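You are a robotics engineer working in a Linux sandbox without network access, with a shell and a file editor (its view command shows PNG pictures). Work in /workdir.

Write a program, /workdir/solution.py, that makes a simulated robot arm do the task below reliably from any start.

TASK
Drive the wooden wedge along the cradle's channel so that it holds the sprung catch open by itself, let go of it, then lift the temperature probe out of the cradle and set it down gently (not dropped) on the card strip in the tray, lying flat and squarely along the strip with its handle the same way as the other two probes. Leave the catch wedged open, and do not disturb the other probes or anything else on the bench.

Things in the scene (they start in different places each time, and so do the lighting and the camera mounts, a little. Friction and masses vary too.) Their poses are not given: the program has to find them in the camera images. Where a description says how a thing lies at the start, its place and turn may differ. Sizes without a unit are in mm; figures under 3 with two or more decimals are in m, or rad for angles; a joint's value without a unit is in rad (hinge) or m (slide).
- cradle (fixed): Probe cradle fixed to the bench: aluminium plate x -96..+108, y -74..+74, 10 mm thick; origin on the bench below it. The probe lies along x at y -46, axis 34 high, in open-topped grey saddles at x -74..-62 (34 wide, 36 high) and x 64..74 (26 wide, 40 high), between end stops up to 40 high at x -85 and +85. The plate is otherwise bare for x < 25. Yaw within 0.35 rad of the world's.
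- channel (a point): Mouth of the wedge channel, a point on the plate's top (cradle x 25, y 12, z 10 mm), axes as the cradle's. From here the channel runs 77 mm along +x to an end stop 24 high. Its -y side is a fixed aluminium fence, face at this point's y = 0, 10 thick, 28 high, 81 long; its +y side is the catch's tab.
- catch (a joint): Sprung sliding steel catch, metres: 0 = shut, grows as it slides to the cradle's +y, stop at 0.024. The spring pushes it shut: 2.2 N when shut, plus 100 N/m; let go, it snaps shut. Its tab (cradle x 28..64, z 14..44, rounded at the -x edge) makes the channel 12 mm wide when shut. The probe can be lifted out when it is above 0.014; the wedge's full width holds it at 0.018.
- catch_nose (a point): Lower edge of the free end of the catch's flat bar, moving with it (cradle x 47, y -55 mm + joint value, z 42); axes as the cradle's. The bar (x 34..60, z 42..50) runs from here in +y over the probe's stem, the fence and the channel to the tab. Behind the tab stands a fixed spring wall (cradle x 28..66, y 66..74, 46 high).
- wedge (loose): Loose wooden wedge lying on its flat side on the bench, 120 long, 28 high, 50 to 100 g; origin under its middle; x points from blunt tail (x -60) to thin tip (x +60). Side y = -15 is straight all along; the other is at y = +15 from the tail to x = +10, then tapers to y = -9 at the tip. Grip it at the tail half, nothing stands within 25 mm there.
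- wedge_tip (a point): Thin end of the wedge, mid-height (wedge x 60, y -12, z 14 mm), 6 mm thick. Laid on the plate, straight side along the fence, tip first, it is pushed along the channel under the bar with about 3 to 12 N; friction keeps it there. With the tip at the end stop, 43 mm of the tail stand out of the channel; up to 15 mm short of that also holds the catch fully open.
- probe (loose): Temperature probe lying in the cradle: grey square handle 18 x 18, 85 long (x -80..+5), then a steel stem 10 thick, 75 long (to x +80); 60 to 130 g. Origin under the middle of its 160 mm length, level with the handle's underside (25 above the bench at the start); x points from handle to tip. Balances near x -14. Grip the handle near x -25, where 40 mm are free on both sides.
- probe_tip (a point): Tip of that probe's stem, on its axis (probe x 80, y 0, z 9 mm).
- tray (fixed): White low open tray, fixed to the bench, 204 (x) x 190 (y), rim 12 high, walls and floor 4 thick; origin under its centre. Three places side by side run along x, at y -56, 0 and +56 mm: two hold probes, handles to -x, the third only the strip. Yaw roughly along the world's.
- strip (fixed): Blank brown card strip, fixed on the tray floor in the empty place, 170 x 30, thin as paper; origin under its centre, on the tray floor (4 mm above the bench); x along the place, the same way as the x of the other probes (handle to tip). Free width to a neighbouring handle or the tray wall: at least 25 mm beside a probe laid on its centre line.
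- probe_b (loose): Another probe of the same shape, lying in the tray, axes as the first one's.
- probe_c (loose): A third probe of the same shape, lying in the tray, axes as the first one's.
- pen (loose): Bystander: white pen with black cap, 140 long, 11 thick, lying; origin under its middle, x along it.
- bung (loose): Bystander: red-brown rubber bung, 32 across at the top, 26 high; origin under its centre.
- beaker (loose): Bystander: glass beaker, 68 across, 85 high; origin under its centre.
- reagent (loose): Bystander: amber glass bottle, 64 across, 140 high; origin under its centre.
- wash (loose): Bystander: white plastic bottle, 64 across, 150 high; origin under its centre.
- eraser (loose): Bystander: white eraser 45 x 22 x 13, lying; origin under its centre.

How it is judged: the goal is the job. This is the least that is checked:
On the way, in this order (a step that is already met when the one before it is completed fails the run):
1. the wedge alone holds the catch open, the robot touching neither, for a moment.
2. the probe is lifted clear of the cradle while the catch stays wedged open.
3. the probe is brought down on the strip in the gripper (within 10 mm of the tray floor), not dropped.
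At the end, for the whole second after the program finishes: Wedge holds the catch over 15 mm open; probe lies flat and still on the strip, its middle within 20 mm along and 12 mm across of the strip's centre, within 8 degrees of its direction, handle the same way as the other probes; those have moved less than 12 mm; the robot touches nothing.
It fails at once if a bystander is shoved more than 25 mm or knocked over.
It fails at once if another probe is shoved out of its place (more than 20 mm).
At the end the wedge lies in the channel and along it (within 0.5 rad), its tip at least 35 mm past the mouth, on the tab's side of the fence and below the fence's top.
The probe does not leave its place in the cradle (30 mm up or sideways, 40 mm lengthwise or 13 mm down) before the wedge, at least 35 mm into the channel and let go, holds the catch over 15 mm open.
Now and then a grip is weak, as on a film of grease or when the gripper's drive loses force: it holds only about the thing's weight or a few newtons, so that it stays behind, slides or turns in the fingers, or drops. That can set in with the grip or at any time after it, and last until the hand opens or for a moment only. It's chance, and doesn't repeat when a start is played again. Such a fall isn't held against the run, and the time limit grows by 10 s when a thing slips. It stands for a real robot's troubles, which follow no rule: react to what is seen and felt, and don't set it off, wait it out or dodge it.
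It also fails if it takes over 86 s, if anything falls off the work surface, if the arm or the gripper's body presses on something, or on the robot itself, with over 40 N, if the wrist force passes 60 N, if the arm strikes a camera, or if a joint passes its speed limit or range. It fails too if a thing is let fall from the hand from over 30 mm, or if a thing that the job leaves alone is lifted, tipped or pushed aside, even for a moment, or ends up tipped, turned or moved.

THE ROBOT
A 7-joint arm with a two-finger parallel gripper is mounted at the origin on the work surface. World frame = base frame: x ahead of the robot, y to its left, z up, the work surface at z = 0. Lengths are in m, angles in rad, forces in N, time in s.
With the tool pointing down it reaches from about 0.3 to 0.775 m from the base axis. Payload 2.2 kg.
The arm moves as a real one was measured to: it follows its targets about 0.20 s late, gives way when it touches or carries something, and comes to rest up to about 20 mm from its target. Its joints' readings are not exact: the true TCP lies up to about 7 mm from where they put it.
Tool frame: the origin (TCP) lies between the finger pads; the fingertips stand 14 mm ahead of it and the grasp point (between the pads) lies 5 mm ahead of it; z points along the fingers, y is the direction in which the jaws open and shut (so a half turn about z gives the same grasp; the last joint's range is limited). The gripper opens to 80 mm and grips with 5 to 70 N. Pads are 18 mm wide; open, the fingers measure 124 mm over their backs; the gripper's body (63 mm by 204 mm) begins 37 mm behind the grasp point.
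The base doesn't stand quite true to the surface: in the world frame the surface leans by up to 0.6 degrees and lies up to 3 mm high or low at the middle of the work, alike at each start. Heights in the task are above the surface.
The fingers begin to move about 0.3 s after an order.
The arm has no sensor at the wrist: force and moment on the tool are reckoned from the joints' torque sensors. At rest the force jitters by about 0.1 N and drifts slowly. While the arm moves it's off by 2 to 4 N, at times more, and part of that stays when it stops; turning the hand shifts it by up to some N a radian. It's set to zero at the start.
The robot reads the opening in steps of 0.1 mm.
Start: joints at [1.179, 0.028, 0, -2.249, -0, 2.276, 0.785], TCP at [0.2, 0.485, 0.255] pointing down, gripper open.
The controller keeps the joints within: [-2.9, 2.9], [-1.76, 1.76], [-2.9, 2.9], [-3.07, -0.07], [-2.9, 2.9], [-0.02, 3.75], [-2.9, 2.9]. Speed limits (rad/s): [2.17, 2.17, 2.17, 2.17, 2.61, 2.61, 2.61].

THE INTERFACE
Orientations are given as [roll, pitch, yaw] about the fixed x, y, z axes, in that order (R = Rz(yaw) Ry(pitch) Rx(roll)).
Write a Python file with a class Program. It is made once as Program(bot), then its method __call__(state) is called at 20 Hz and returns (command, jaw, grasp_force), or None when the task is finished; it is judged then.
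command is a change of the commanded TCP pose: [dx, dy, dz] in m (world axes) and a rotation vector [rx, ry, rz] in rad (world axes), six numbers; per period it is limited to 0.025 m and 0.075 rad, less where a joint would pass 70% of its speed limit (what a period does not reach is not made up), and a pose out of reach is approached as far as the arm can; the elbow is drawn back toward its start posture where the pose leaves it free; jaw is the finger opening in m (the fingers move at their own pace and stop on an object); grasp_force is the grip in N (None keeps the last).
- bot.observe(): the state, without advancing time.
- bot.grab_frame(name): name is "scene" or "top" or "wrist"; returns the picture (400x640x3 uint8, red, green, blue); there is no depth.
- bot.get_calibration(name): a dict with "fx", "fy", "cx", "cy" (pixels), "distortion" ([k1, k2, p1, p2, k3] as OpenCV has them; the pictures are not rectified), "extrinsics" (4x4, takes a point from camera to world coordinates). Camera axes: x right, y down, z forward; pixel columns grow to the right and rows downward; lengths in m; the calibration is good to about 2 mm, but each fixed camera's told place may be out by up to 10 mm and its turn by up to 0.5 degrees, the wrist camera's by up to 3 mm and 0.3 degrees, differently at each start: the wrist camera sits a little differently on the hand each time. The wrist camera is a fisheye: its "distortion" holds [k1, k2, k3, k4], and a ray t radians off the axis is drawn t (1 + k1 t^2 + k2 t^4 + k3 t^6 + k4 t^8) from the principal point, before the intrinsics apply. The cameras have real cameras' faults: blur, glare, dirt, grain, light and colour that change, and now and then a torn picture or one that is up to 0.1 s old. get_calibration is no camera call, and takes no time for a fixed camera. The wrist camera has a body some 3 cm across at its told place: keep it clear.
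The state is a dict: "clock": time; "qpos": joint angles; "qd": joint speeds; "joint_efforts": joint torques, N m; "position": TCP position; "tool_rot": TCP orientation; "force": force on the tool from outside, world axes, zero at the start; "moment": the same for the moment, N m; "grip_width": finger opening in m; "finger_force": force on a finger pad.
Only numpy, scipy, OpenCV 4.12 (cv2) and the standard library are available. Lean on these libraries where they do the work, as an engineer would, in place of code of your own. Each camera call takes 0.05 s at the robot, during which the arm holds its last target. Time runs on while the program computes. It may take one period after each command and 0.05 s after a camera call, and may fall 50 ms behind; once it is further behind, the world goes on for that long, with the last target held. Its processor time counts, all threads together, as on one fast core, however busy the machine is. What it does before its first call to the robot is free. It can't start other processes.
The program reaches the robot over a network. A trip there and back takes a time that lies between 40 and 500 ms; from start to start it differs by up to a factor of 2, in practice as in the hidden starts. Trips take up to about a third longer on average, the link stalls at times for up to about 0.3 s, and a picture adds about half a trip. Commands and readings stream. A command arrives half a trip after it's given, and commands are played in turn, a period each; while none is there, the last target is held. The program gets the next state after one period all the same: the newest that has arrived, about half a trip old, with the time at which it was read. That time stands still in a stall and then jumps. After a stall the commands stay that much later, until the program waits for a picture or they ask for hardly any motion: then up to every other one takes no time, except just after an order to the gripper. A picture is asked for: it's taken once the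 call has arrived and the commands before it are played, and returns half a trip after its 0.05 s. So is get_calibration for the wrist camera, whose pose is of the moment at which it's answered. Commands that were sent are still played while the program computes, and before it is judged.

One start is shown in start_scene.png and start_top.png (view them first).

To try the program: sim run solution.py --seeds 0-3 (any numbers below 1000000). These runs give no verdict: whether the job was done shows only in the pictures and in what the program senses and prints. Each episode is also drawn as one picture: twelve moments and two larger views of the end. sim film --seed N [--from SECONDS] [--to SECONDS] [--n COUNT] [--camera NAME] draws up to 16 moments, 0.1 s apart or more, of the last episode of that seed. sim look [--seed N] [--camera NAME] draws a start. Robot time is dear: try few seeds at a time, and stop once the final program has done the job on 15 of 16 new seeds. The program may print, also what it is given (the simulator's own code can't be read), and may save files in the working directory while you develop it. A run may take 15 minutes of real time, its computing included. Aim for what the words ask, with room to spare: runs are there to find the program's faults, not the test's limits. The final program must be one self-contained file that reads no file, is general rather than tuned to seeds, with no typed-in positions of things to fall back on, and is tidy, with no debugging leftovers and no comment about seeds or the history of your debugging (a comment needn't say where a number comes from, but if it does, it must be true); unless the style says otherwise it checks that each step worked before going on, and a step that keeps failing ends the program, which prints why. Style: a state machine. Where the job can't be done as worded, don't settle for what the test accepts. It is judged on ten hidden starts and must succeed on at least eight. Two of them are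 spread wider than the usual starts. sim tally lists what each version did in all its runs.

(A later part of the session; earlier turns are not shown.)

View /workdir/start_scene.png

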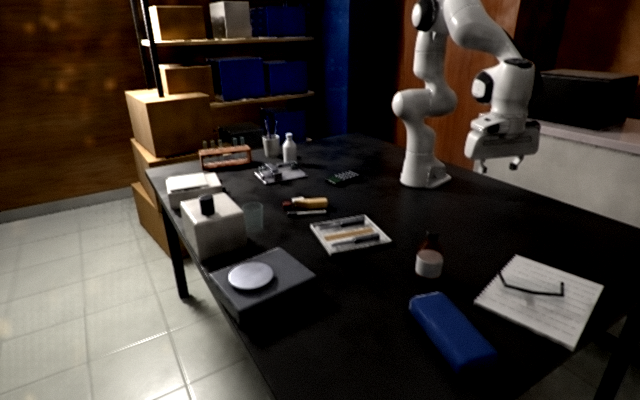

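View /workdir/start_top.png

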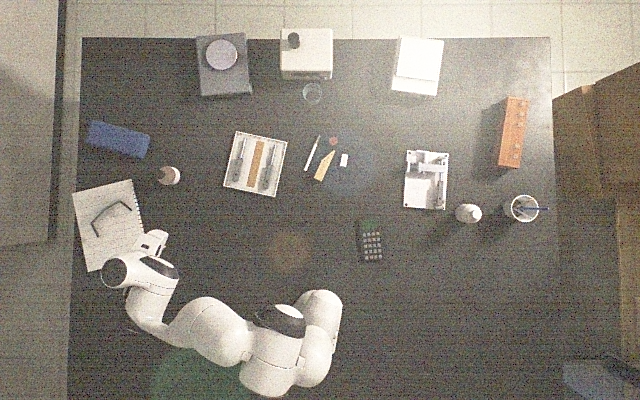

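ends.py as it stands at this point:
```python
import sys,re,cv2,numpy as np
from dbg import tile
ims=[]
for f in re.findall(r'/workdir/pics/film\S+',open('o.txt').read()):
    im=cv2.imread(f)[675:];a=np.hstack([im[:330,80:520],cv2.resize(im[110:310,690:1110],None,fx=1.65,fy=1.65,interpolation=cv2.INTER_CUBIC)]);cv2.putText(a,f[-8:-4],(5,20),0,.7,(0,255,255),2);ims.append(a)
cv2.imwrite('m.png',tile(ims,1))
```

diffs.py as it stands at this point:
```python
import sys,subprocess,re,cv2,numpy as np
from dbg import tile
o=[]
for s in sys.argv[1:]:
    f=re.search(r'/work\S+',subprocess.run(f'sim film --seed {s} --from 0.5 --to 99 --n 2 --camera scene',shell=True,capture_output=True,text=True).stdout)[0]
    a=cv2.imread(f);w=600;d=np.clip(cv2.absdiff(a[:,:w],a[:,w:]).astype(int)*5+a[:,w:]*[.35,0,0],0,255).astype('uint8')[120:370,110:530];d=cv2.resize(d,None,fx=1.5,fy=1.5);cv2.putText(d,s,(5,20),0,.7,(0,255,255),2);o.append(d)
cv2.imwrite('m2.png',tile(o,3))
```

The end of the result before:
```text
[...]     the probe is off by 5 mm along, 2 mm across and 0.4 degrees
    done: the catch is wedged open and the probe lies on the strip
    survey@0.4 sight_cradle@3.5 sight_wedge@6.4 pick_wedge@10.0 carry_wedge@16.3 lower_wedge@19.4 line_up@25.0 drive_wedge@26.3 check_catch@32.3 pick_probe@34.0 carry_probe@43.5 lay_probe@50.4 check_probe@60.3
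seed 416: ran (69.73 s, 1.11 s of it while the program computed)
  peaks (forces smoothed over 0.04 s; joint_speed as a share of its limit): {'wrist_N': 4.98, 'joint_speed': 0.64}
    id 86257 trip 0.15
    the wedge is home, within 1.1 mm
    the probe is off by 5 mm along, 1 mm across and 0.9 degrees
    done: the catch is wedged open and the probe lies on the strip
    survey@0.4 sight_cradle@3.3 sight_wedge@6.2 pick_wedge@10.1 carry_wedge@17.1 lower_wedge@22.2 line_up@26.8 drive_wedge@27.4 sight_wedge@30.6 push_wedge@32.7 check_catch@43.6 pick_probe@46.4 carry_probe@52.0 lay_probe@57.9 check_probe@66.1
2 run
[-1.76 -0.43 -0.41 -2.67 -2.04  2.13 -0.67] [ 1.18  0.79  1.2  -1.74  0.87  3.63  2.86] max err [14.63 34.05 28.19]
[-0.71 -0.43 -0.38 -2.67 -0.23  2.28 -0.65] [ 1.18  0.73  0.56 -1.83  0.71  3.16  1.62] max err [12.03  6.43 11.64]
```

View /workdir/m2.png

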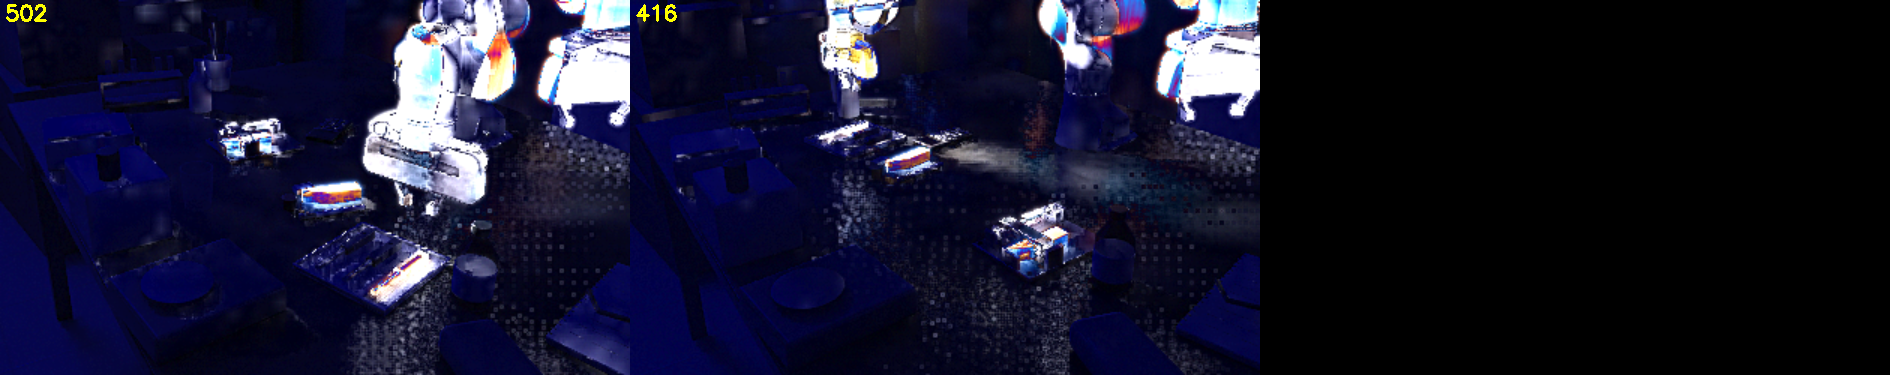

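```bash
cd /workdir && md5sum solution.py; cat > batch.sh <<'E'
sim run solution.py --seeds $1-$2 | tee o.txt | grep -v -e drawn -e printed; python3 ends.py; python3 diffs.py $(seq $1 $2)
E
sh batch.sh 600 605
```

View /workdir/m.png

View /workdir/m2.png

```text
bccdeb98d9c4cb1e019b21a108575a15  solution.py
seed 600: ran (52.74 s, 0.77 s of it while the program computed)
  peaks (forces smoothed over 0.04 s; joint_speed as a share of its limit): {'wrist_N': 4.97, 'joint_speed': 0.4}
    the wedge is home, within 0.3 mm
    the probe is off by 2 mm along, 1 mm across and 1.3 degrees
    done: the catch is wedged open and the probe lies on the strip
seed 601: ran (53.9 s, 0.78 s of it while the program computed)
  peaks (forces smoothed over 0.04 s; joint_speed as a share of its limit): {'wrist_N': 5.81, 'joint_speed': 0.36}
    the wedge is home, within 0.3 mm
    the probe is off by 1 mm along, 1 mm across and 2.4 degrees
    done: the catch is wedged open and the probe lies on the strip
seed 602: ran (53.96 s, 1.02 s of it while the program computed)
  peaks (forces smoothed over 0.04 s; joint_speed as a share of its limit): {'wrist_N': 5.68, 'joint_speed': 0.36}
    the wedge is home, within 0.0 mm
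    the probe is off by 4 mm along, 1 mm across and 2.5 degrees
    done: the catch is wedged open and the probe lies on the strip
seed 603: ran (56.41 s, 0.87 s of it while the program computed)
  peaks (forces smoothed over 0.04 s; joint_speed as a share of its limit): {'wrist_N': 6.81, 'joint_speed': 0.38}
    the wedge is home, within 1.9 mm
    the probe is off by 1 mm along, 0 mm across and 0.4 degrees
    done: the catch is wedged open and the probe lies on the strip
seed 604: ran (55.59 s, 0.84 s of it while the program computed)
  peaks (forces smoothed over 0.04 s; joint_speed as a share of its limit): {'wrist_N': 5.63, 'joint_speed': 0.41}
    the wedge is home, within 1.1 mm
    the probe is off by 1 mm along, 2 mm across and 1.5 degrees
    done: the catch is wedged open and the probe lies on the strip
seed 605: ran (58.43 s, 0.85 s of it while the program computed)
  peaks (forces smoothed over 0.04 s; joint_speed as a share of its limit): {'wrist_N': 6.38, 'joint_speed': 0.44}
    the wedge is home, within 1.4 mm
    the probe is off by 3 mm along, 1 mm across and 0.4 degrees
    done: the catch is wedged open and the probe lies on the strip
6 run
```

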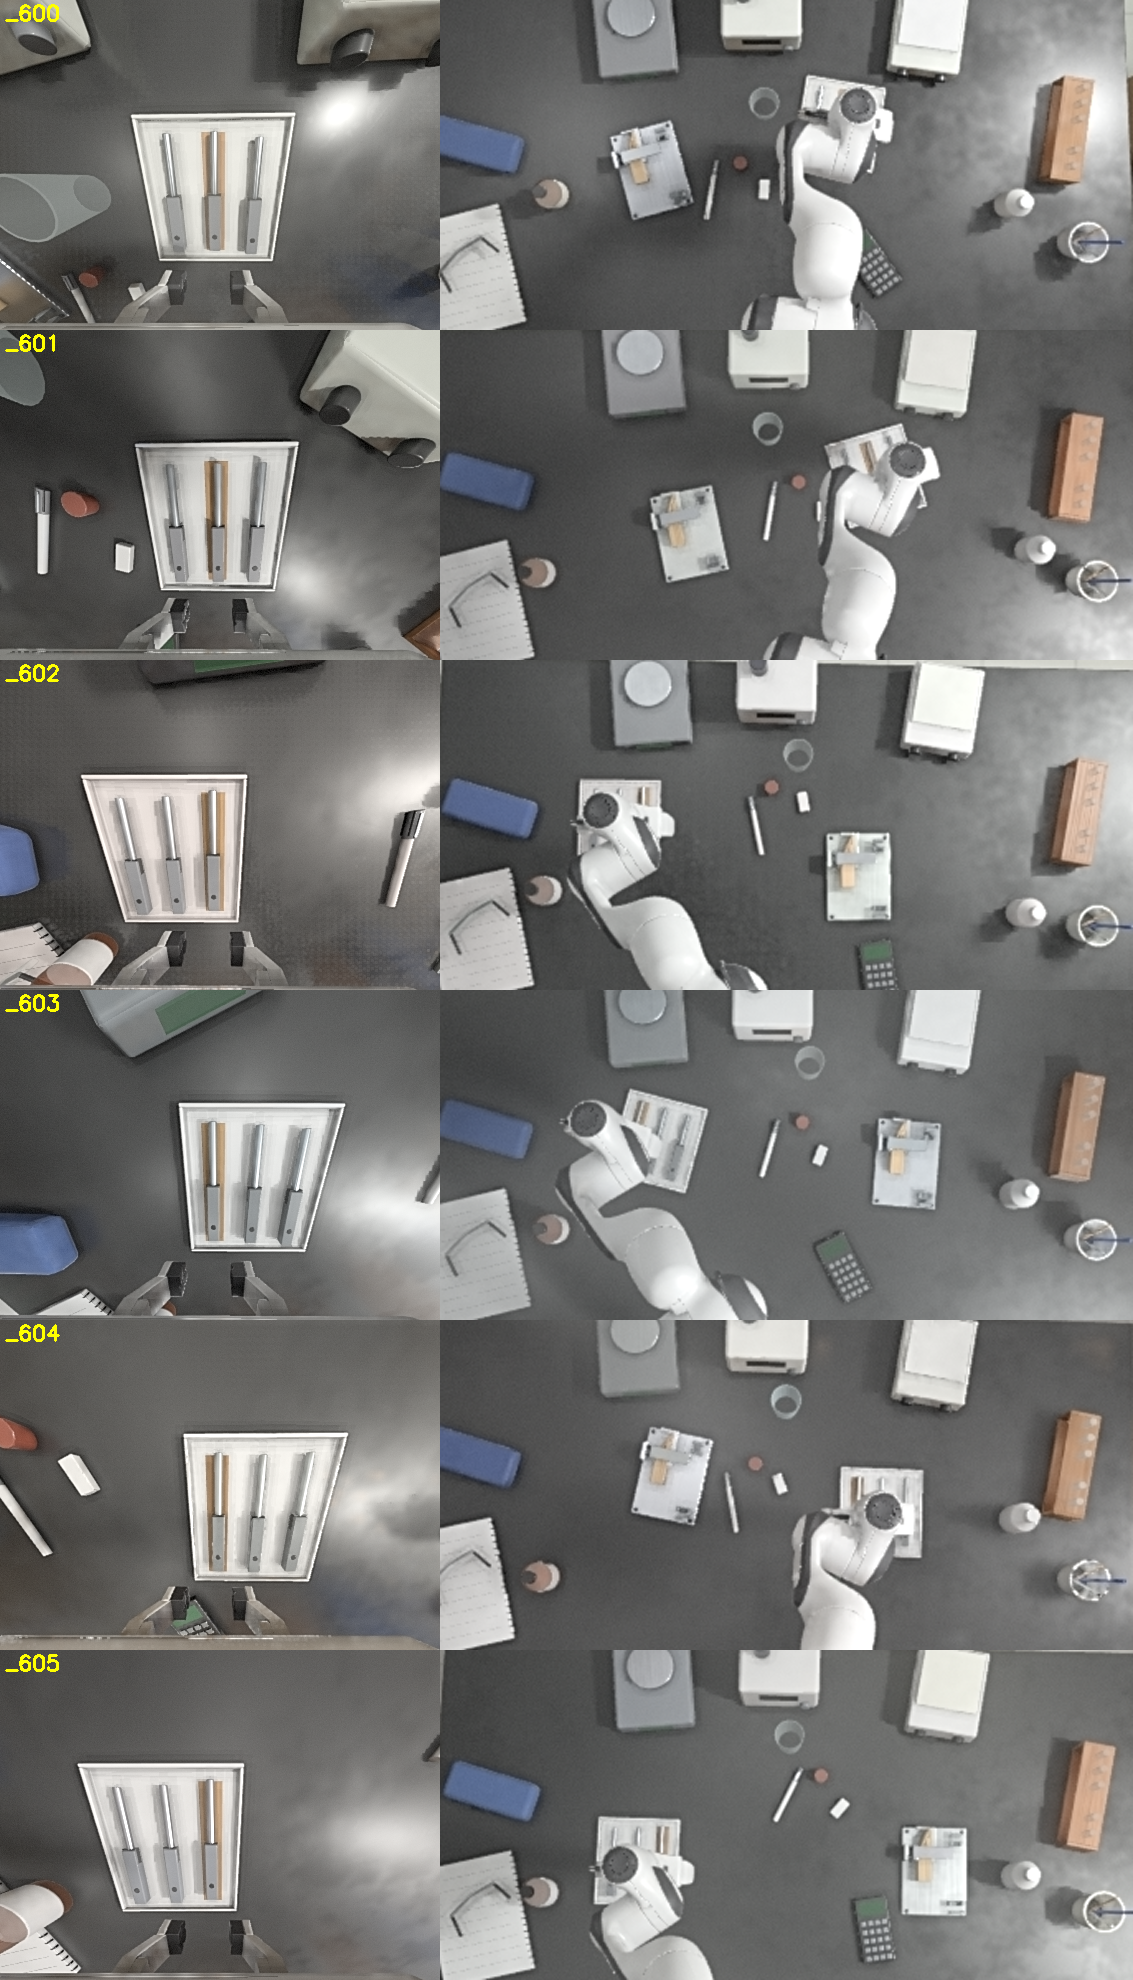

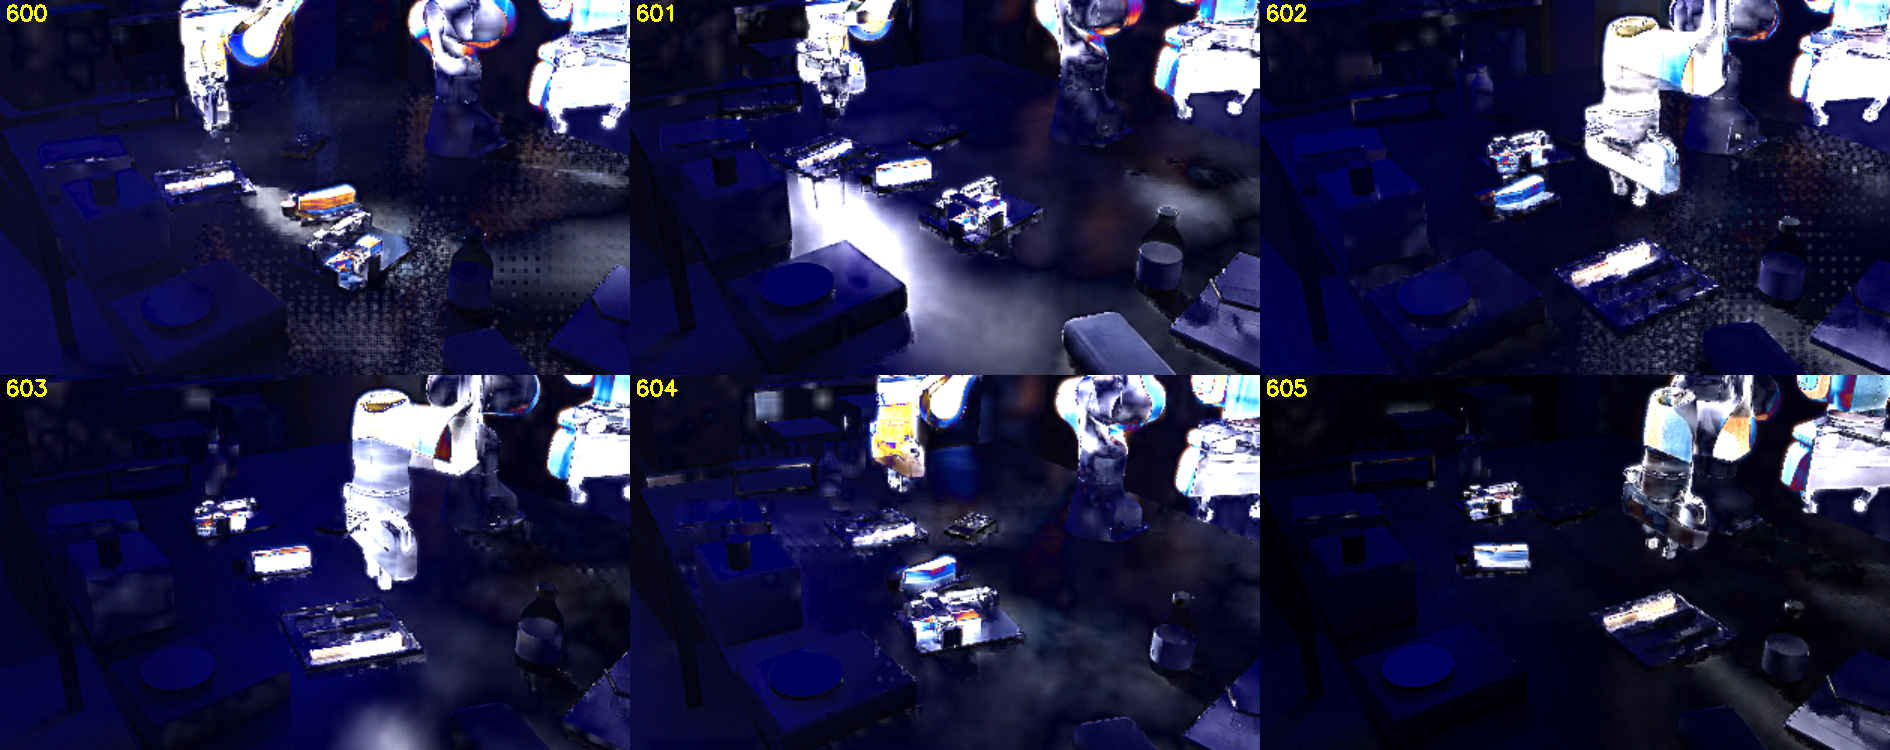

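```bash
cd /workdir && sh batch.sh 606 610
```

View /workdir/m.png

View /workdir/m2.png

```text
seed 606: ran (62.45 s, 1.07 s of it while the program computed)
  peaks (forces smoothed over 0.04 s; joint_speed as a share of its limit): {'wrist_N': 9.73, 'joint_speed': 0.36}
    the wedge is home, within 1.7 mm
    the probe is off by 5 mm along, 0 mm across and 0.3 degrees
    done: the catch is wedged open and the probe lies on the strip
seed 607: ran (60.04 s, 0.97 s of it while the program computed)
  peaks (forces smoothed over 0.04 s; joint_speed as a share of its limit): {'wrist_N': 5.38, 'joint_speed': 0.43}
    the wedge is home, within 0.8 mm
    the probe is off by 2 mm along, 1 mm across and 2.3 degrees
    done: the catch is wedged open and the probe lies on the strip
seed 608: ran (76.04 s, 1.57 s of it while the program computed)
  peaks (forces smoothed over 0.04 s; joint_speed as a share of its limit): {'wrist_N': 8.22, 'joint_speed': 0.39}
    lower_wedge: the wedge shifted in the fingers; going back to sight_wedge
    the wedge is home, within 0.2 mm
    the probe is off by 3 mm along, 0 mm across and 0.1 degrees
    done: the catch is wedged open and the probe lies on the strip
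seed 609: ran (65.25 s, 1.07 s of it while the program computed)
  peaks (forces smoothed over 0.04 s; joint_speed as a share of its limit): {'wrist_N': 5.23, 'joint_speed': 0.42}
    pick_wedge: the wedge slipped; going back to sight_wedge
    the wedge is home, within 1.1 mm
    the probe is off by 4 mm along, 2 mm across and 2.0 degrees
    done: the catch is wedged open and the probe lies on the strip
seed 610: ran (65.13 s, 1.07 s of it while the program computed)
  peaks (forces smoothed over 0.04 s; joint_speed as a share of its limit): {'wrist_N': 6.25, 'joint_speed': 0.43}
    pick_wedge: the wedge slipped; going back to sight_wedge
    the wedge is home, within 0.7 mm
    the probe is off by 1 mm along, 0 mm across and 0.2 degrees
    done: the catch is wedged open and the probe lies on the strip
5 run
```

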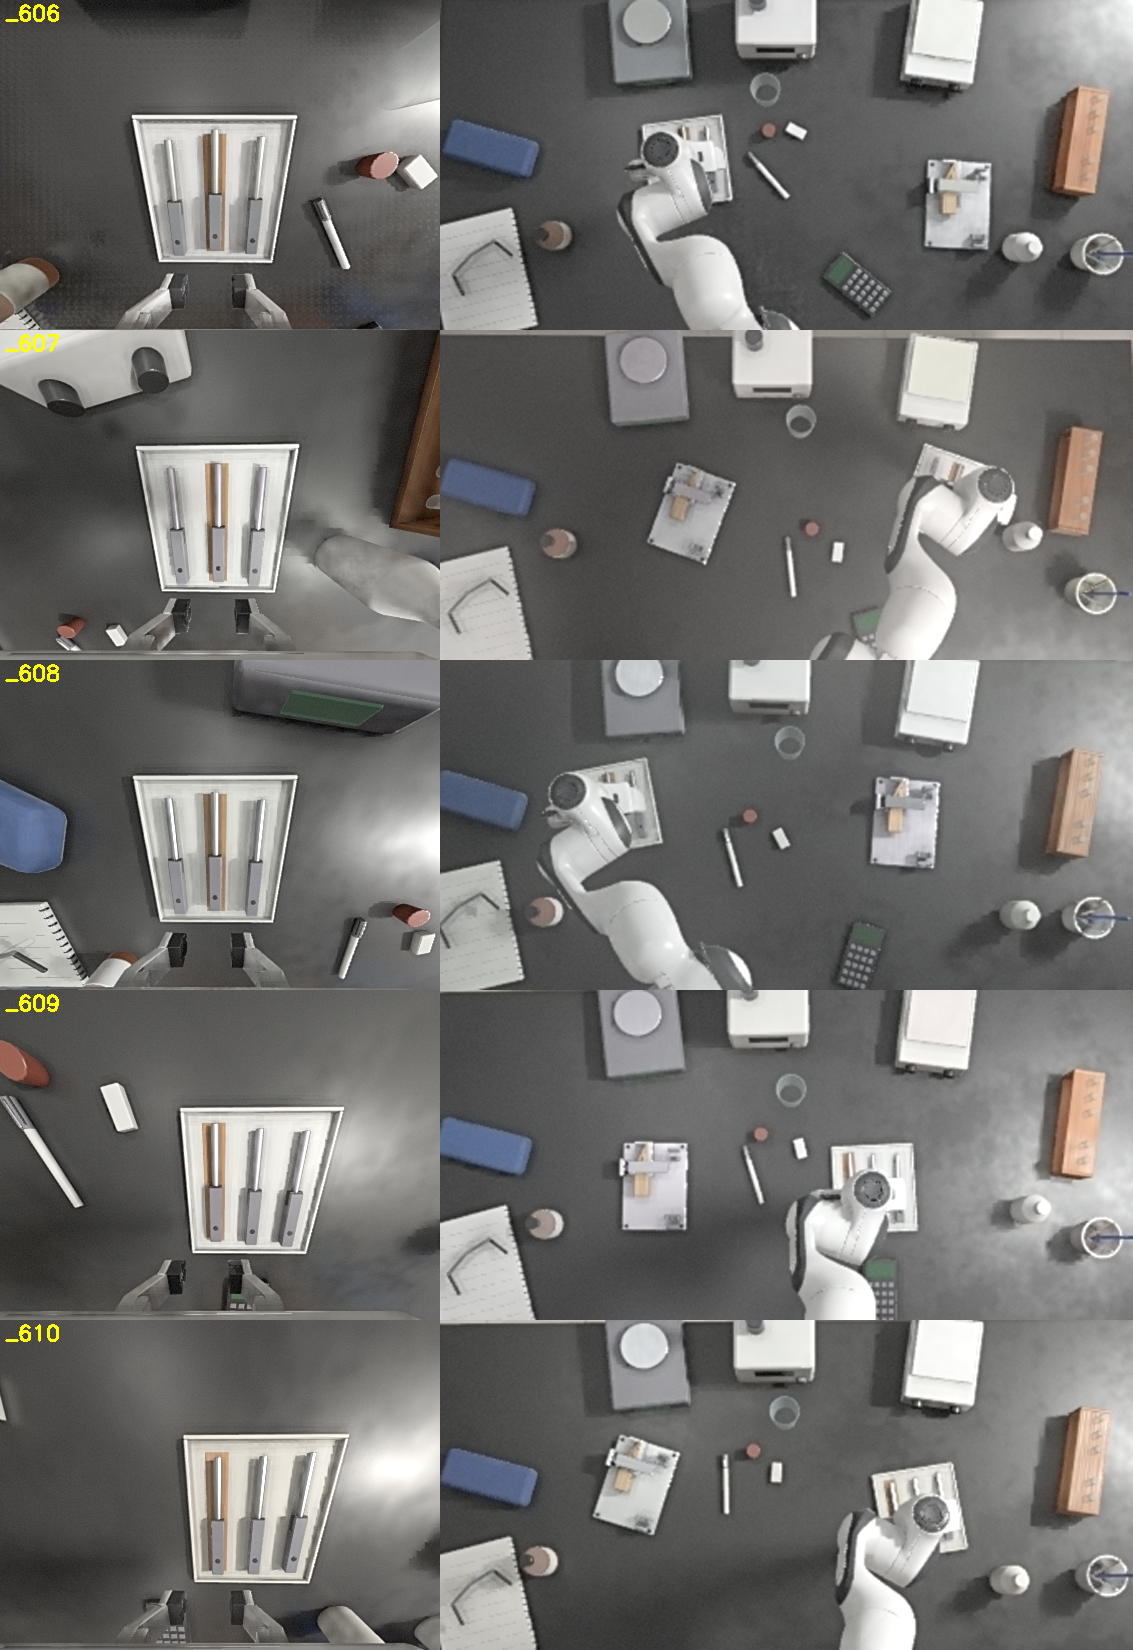

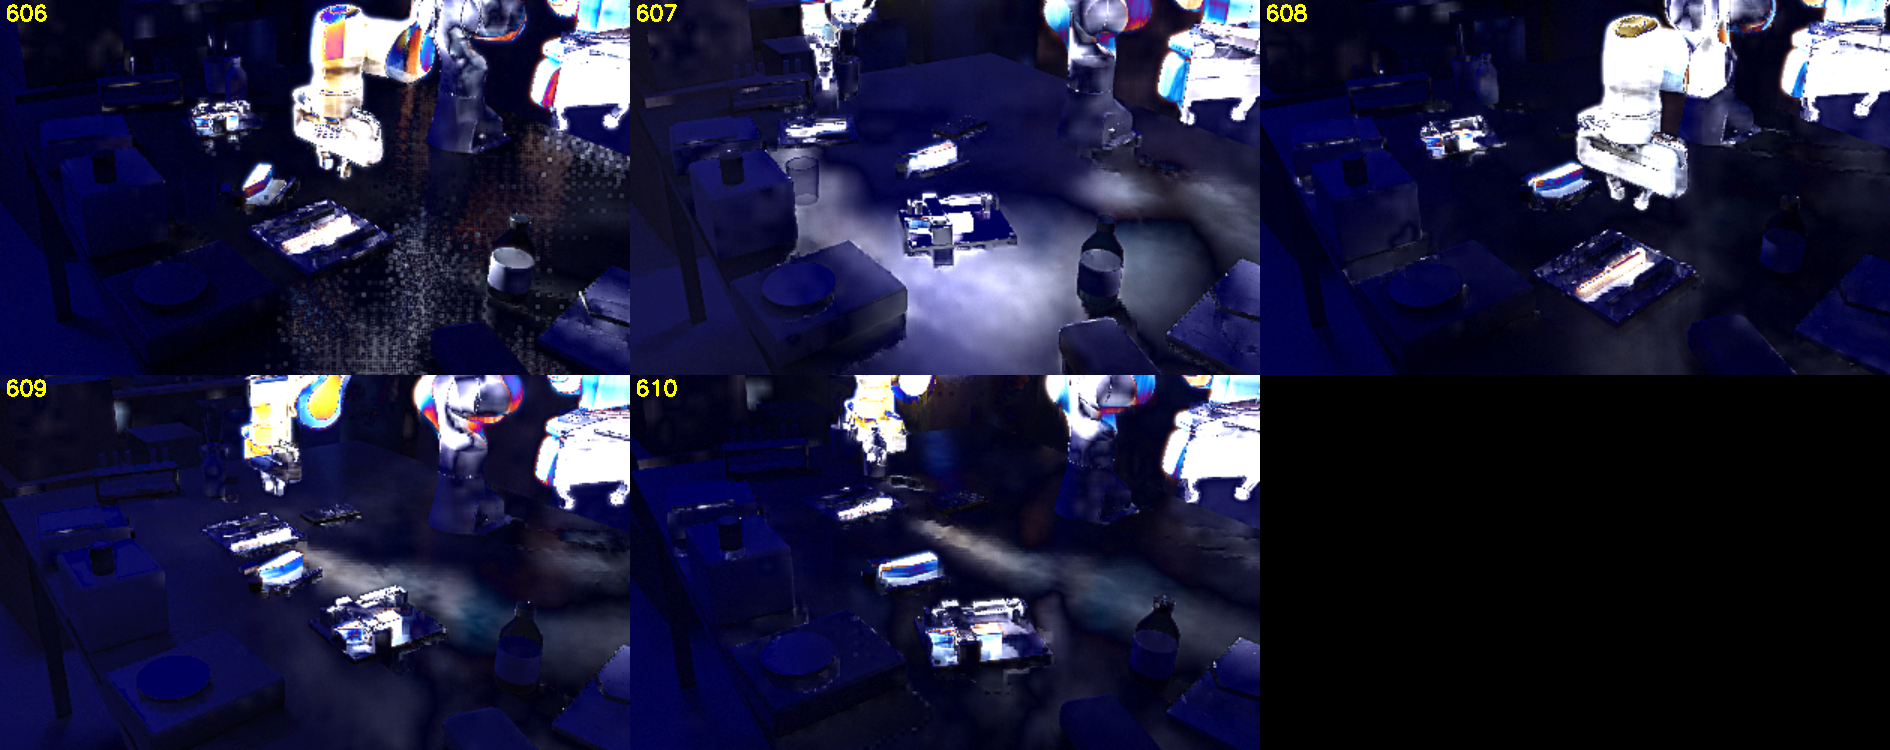

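```bash
cd /workdir && cat diffs.py | head -20; P=$(sim film --seed 608 --from 17 --to 32 --n 12 --camera wrist | sed 's/picture: //'); cp $P f.png; sed "s/'--n'/'--camera','top','--n'/; s/ --n / --camera top --n /; s/m2.png/m3.png/" diffs.py > diffs_top.py; python3 diffs_top.py 601 606 607 610
```

View /workdir/f.png

View /workdir/m3.png

```text
import sys,subprocess,re,cv2,numpy as np
from dbg import tile
o=[]
for s in sys.argv[1:]:
    f=re.search(r'/work\S+',subprocess.run(f'sim film --seed {s} --from 0.5 --to 99 --n 2 --camera scene',shell=True,capture_output=True,text=True).stdout)[0]
    a=cv2.imread(f);w=600;d=np.clip(cv2.absdiff(a[:,:w],a[:,w:]).astype(int)*5+a[:,w:]*[.35,0,0],0,255).astype('uint8')[120:370,110:530];d=cv2.resize(d,None,fx=1.5,fy=1.5);cv2.putText(d,s,(5,20),0,.7,(0,255,255),2);o.append(d)
cv2.imwrite('m2.png',tile(o,3))
```

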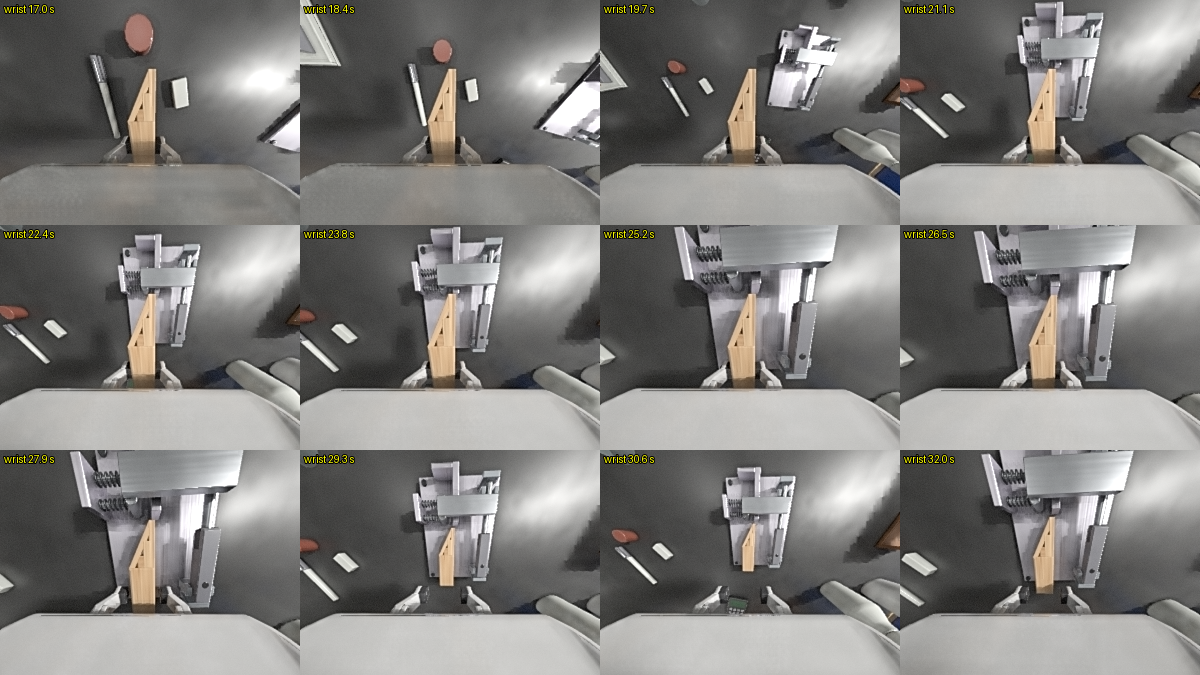

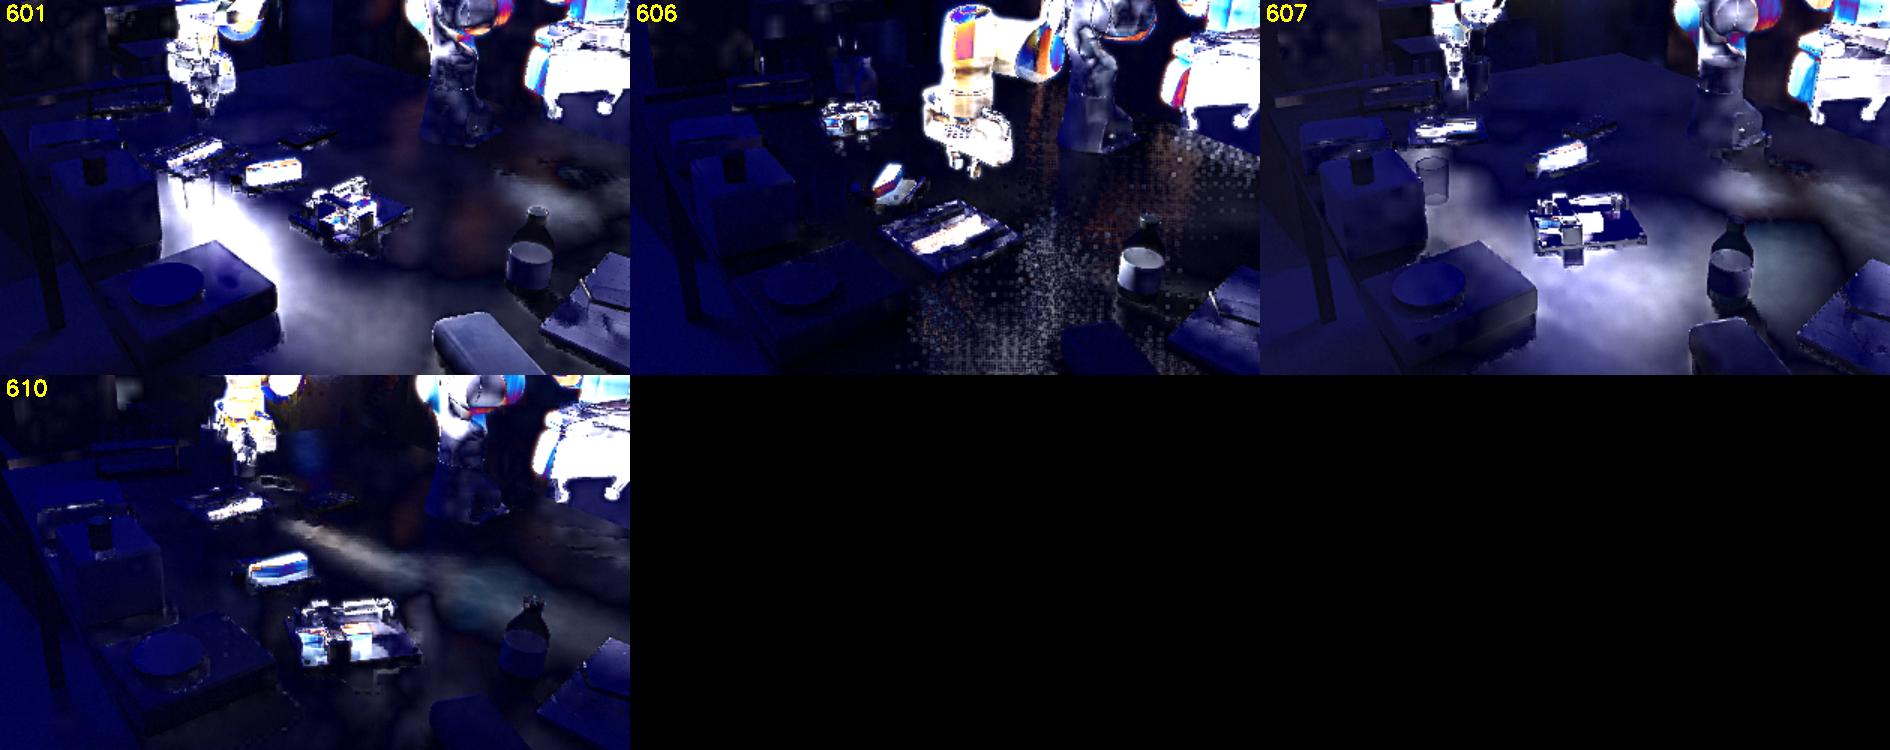

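```bash
cd /workdir && sed "s/--camera scene/--camera top/; s/m2.png/m3.png/; s/\[120:370,110:530\]/[60:330,60:560]/; s/fx=1.5,fy=1.5/fx=1.25,fy=1.25/" diffs.py > diffs_top.py; sh batch.sh 611 615; python3 diffs_top.py 601 606 607 610 611 612 613 614 615
```

View /workdir/m.png

View /workdir/m2.png

View /workdir/m3.png

```text
seed 611: ran (74.65 s, 1.29 s of it while the program computed)
  peaks (forces smoothed over 0.04 s; joint_speed as a share of its limit): {'wrist_N': 10.04, 'joint_speed': 0.49}
    the wedge is home, within 1.4 mm
    the probe is off by 0 mm along, 3 mm across and 0.8 degrees
    done: the catch is wedged open and the probe lies on the strip
seed 612: ran (59.11 s, 0.89 s of it while the program computed)
  peaks (forces smoothed over 0.04 s; joint_speed as a share of its limit): {'wrist_N': 5.88, 'joint_speed': 0.36}
    the wedge is home, within 1.4 mm
    the probe is off by 0 mm along, 1 mm across and 1.9 degrees
    done: the catch is wedged open and the probe lies on the strip
seed 613: ran (55.58 s, 1.0 s of it while the program computed)
  peaks (forces smoothed over 0.04 s; joint_speed as a share of its limit): {'wrist_N': 6.92, 'joint_speed': 0.38}
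    the wedge is home, within 1.1 mm
    the probe is off by 2 mm along, 0 mm across and 0.3 degrees
    done: the catch is wedged open and the probe lies on the strip
seed 614: ran (60.11 s, 0.92 s of it while the program computed)
  peaks (forces smoothed over 0.04 s; joint_speed as a share of its limit): {'wrist_N': 7.61, 'joint_speed': 0.43}
    the wedge is home, within 1.8 mm
    the probe is off by 1 mm along, 2 mm across and 0.6 degrees
    done: the catch is wedged open and the probe lies on the strip
seed 615: ran (53.92 s, 0.88 s of it while the program computed)
  peaks (forces smoothed over 0.04 s; joint_speed as a share of its limit): {'wrist_N': 5.35, 'joint_speed': 0.57}
    the wedge is home, within 0.6 mm
    the probe is off by 0 mm along, 1 mm across and 0.1 degrees
    done: the catch is wedged open and the probe lies on the strip
5 run
```

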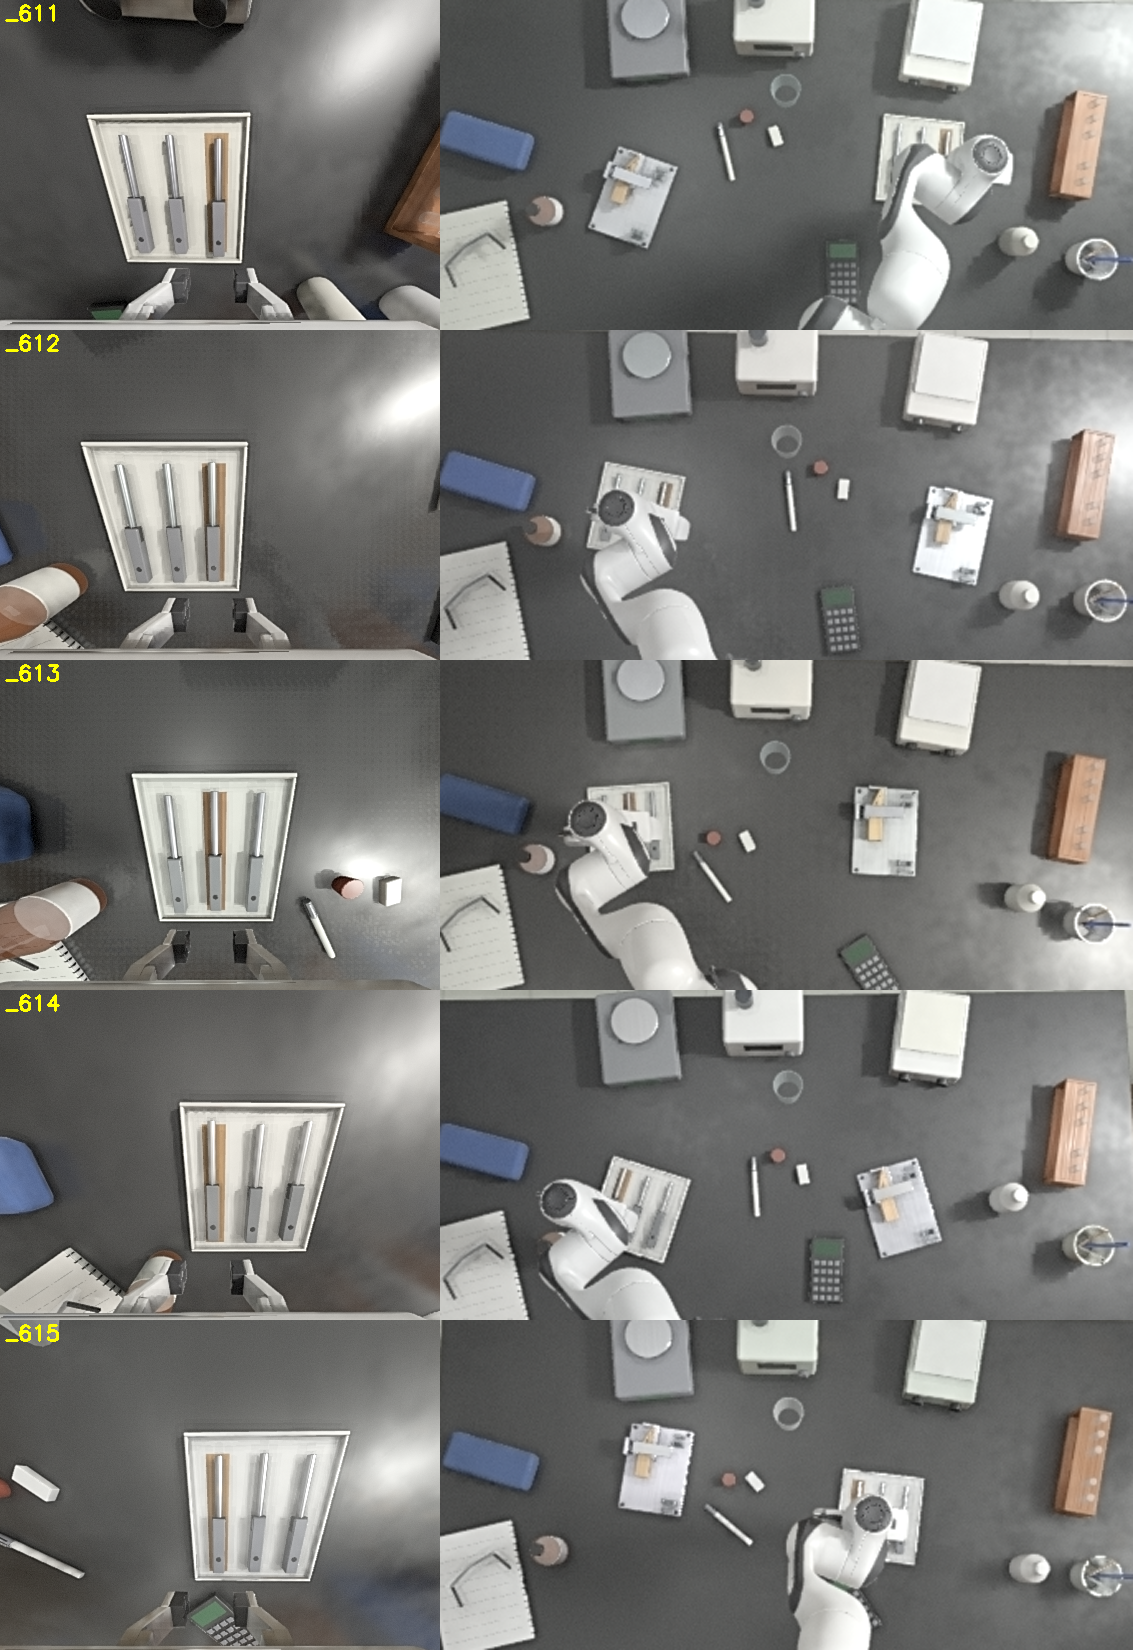

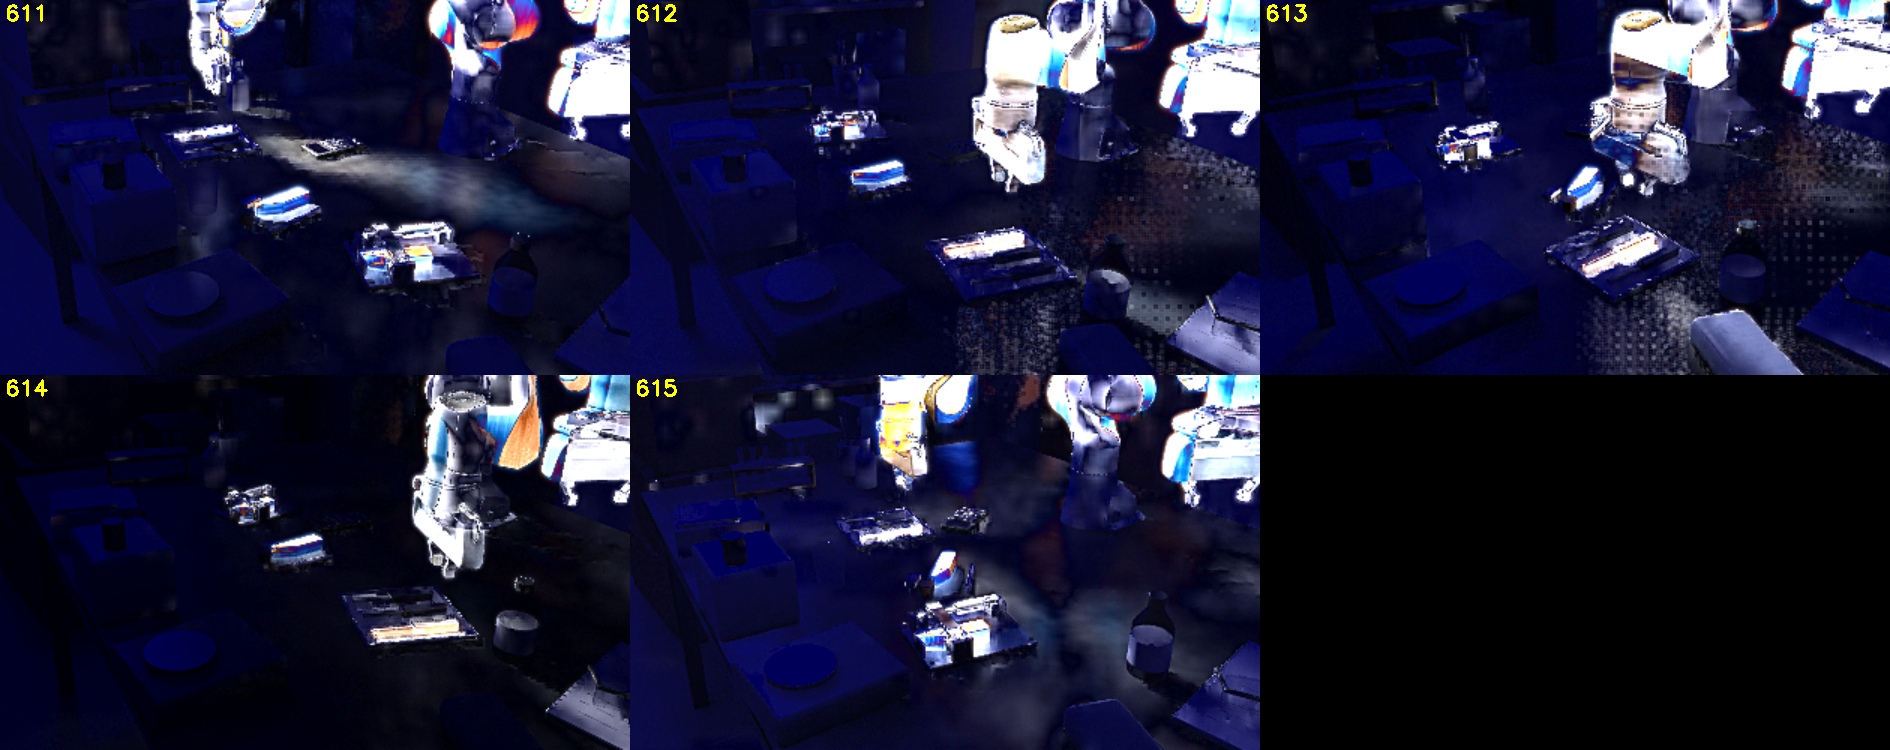

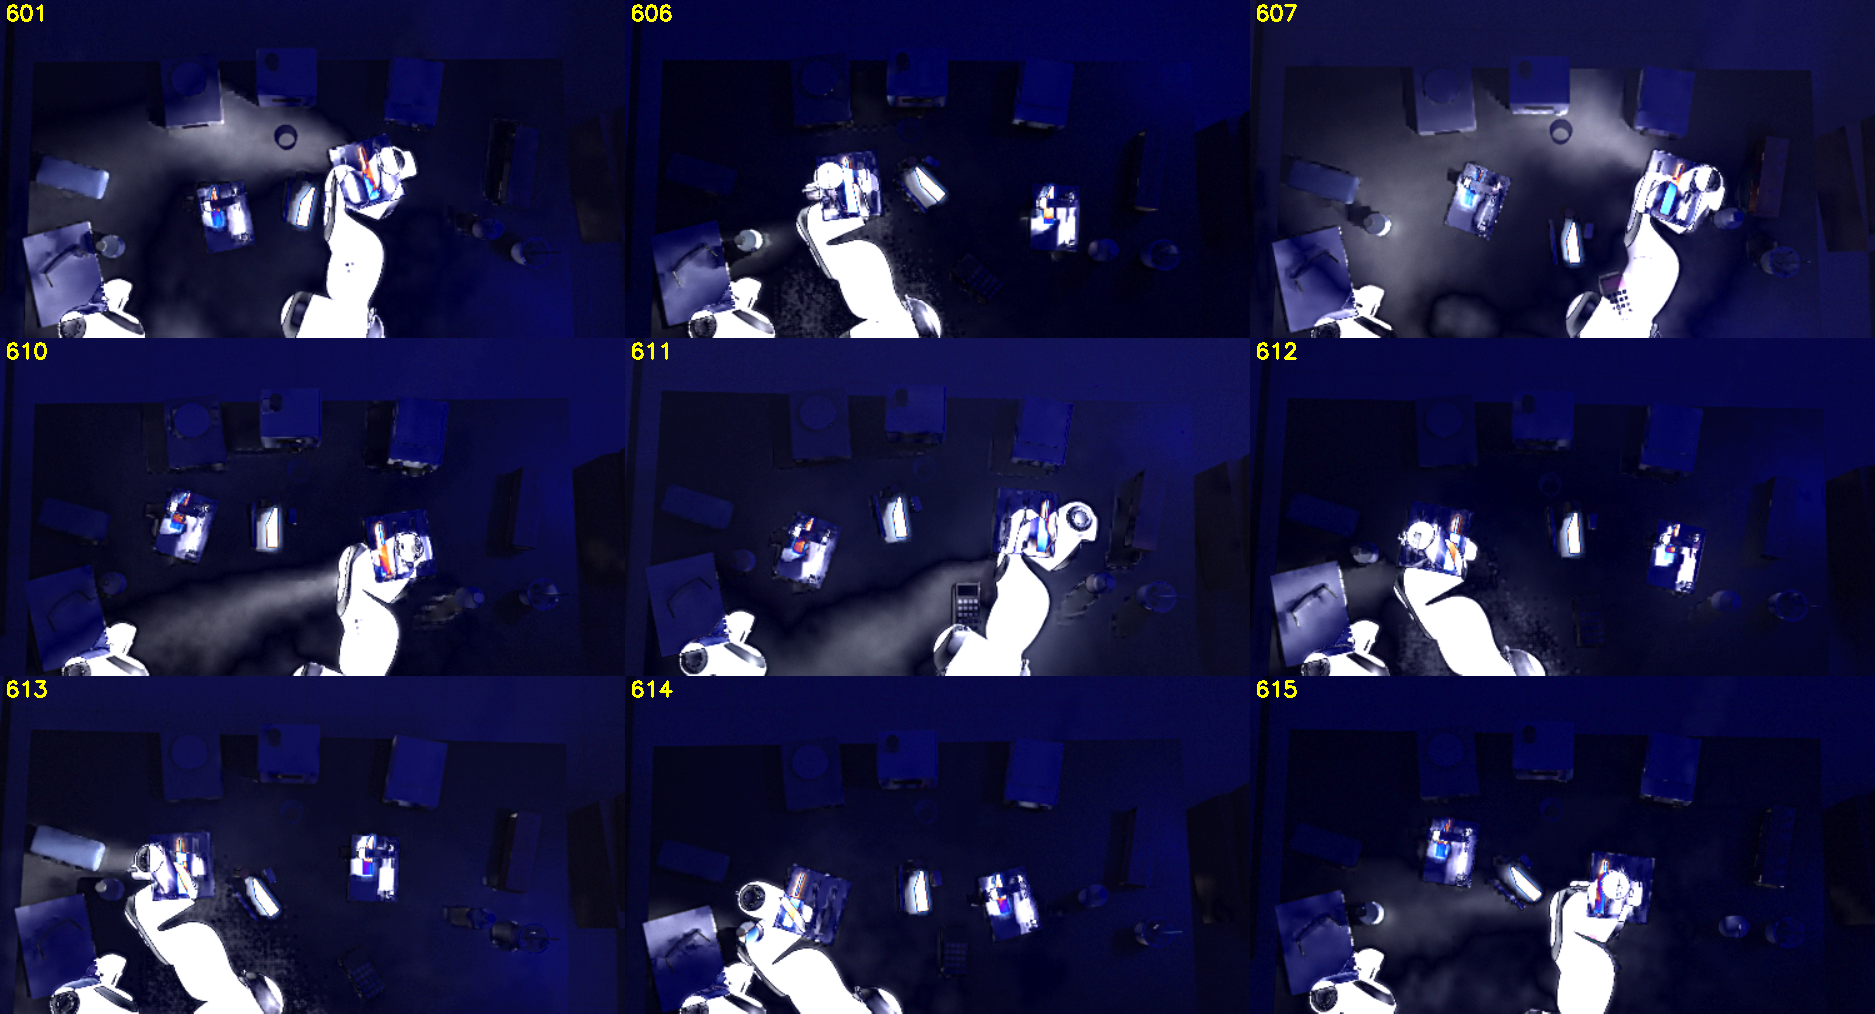

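```bash
cd /workdir && md5sum solution.py; wc -l solution.py; sim tally | tail -14
```

```text
bccdeb98d9c4cb1e019b21a108575a15  solution.py
1134 solution.py
versions 1-18: 41 runs
version 19, dev.py: 1 runs, on seeds 201; peak wrist force 6 N, highest fall 0 mm, largest shift of a thing to be left alone 0 mm
version 20, solution.py: 12 runs, on seeds 201,300-310; peak wrist force 11 N, highest fall 0 mm, largest shift of a thing to be left alone 5 mm
version 21, dev.py: 3 runs, on seeds 420,422,428; peak wrist force 6 N, highest fall 0 mm, largest shift of a thing to be left alone 36 mm
version 22, dev.py: 2 runs, on seeds 420,478; peak wrist force 8 N, highest fall 0 mm, largest shift of a thing to be left alone 0 mm
version 23, solution.py: 4 runs, on seeds 309,408,413,420; peak wrist force 35 N, highest fall 2 mm, largest shift of a thing to be left alone 1 mm
version 24, dev.py: 1 runs, on seeds 413; peak wrist force 35 N, highest fall 1 mm, largest shift of a thing to be left alone 1 mm
version 25, dev.py: 1 runs, on seeds 413; peak wrist force 19 N, highest fall 0 mm, largest shift of a thing to be left alone 0 mm
version 26, dev.py: 4 runs, on seeds 413,416,422,457; peak wrist force 16 N, highest fall 0 mm, largest shift of a thing to be left alone 0 mm
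version 27, dev.py: 3 runs, on seeds 413,420,502; peak wrist force 7 N, highest fall 0 mm, largest shift of a thing to be left alone 4 mm
version 28, solution.py: 4 runs, on seeds 500-503; peak wrist force 8 N, highest fall 0 mm, largest shift of a thing to be left alone 4 mm
version 29, dev.py: 2 runs, on seeds 416,502; peak wrist force 8 N, highest fall 0 mm, largest shift of a thing to be left alone 0 mm
version 30, solution.py as it stands: 16 runs, on seeds 600-615; peak wrist force 10 N, highest fall 1 mm, largest shift of a thing to be left alone 0 mm
```

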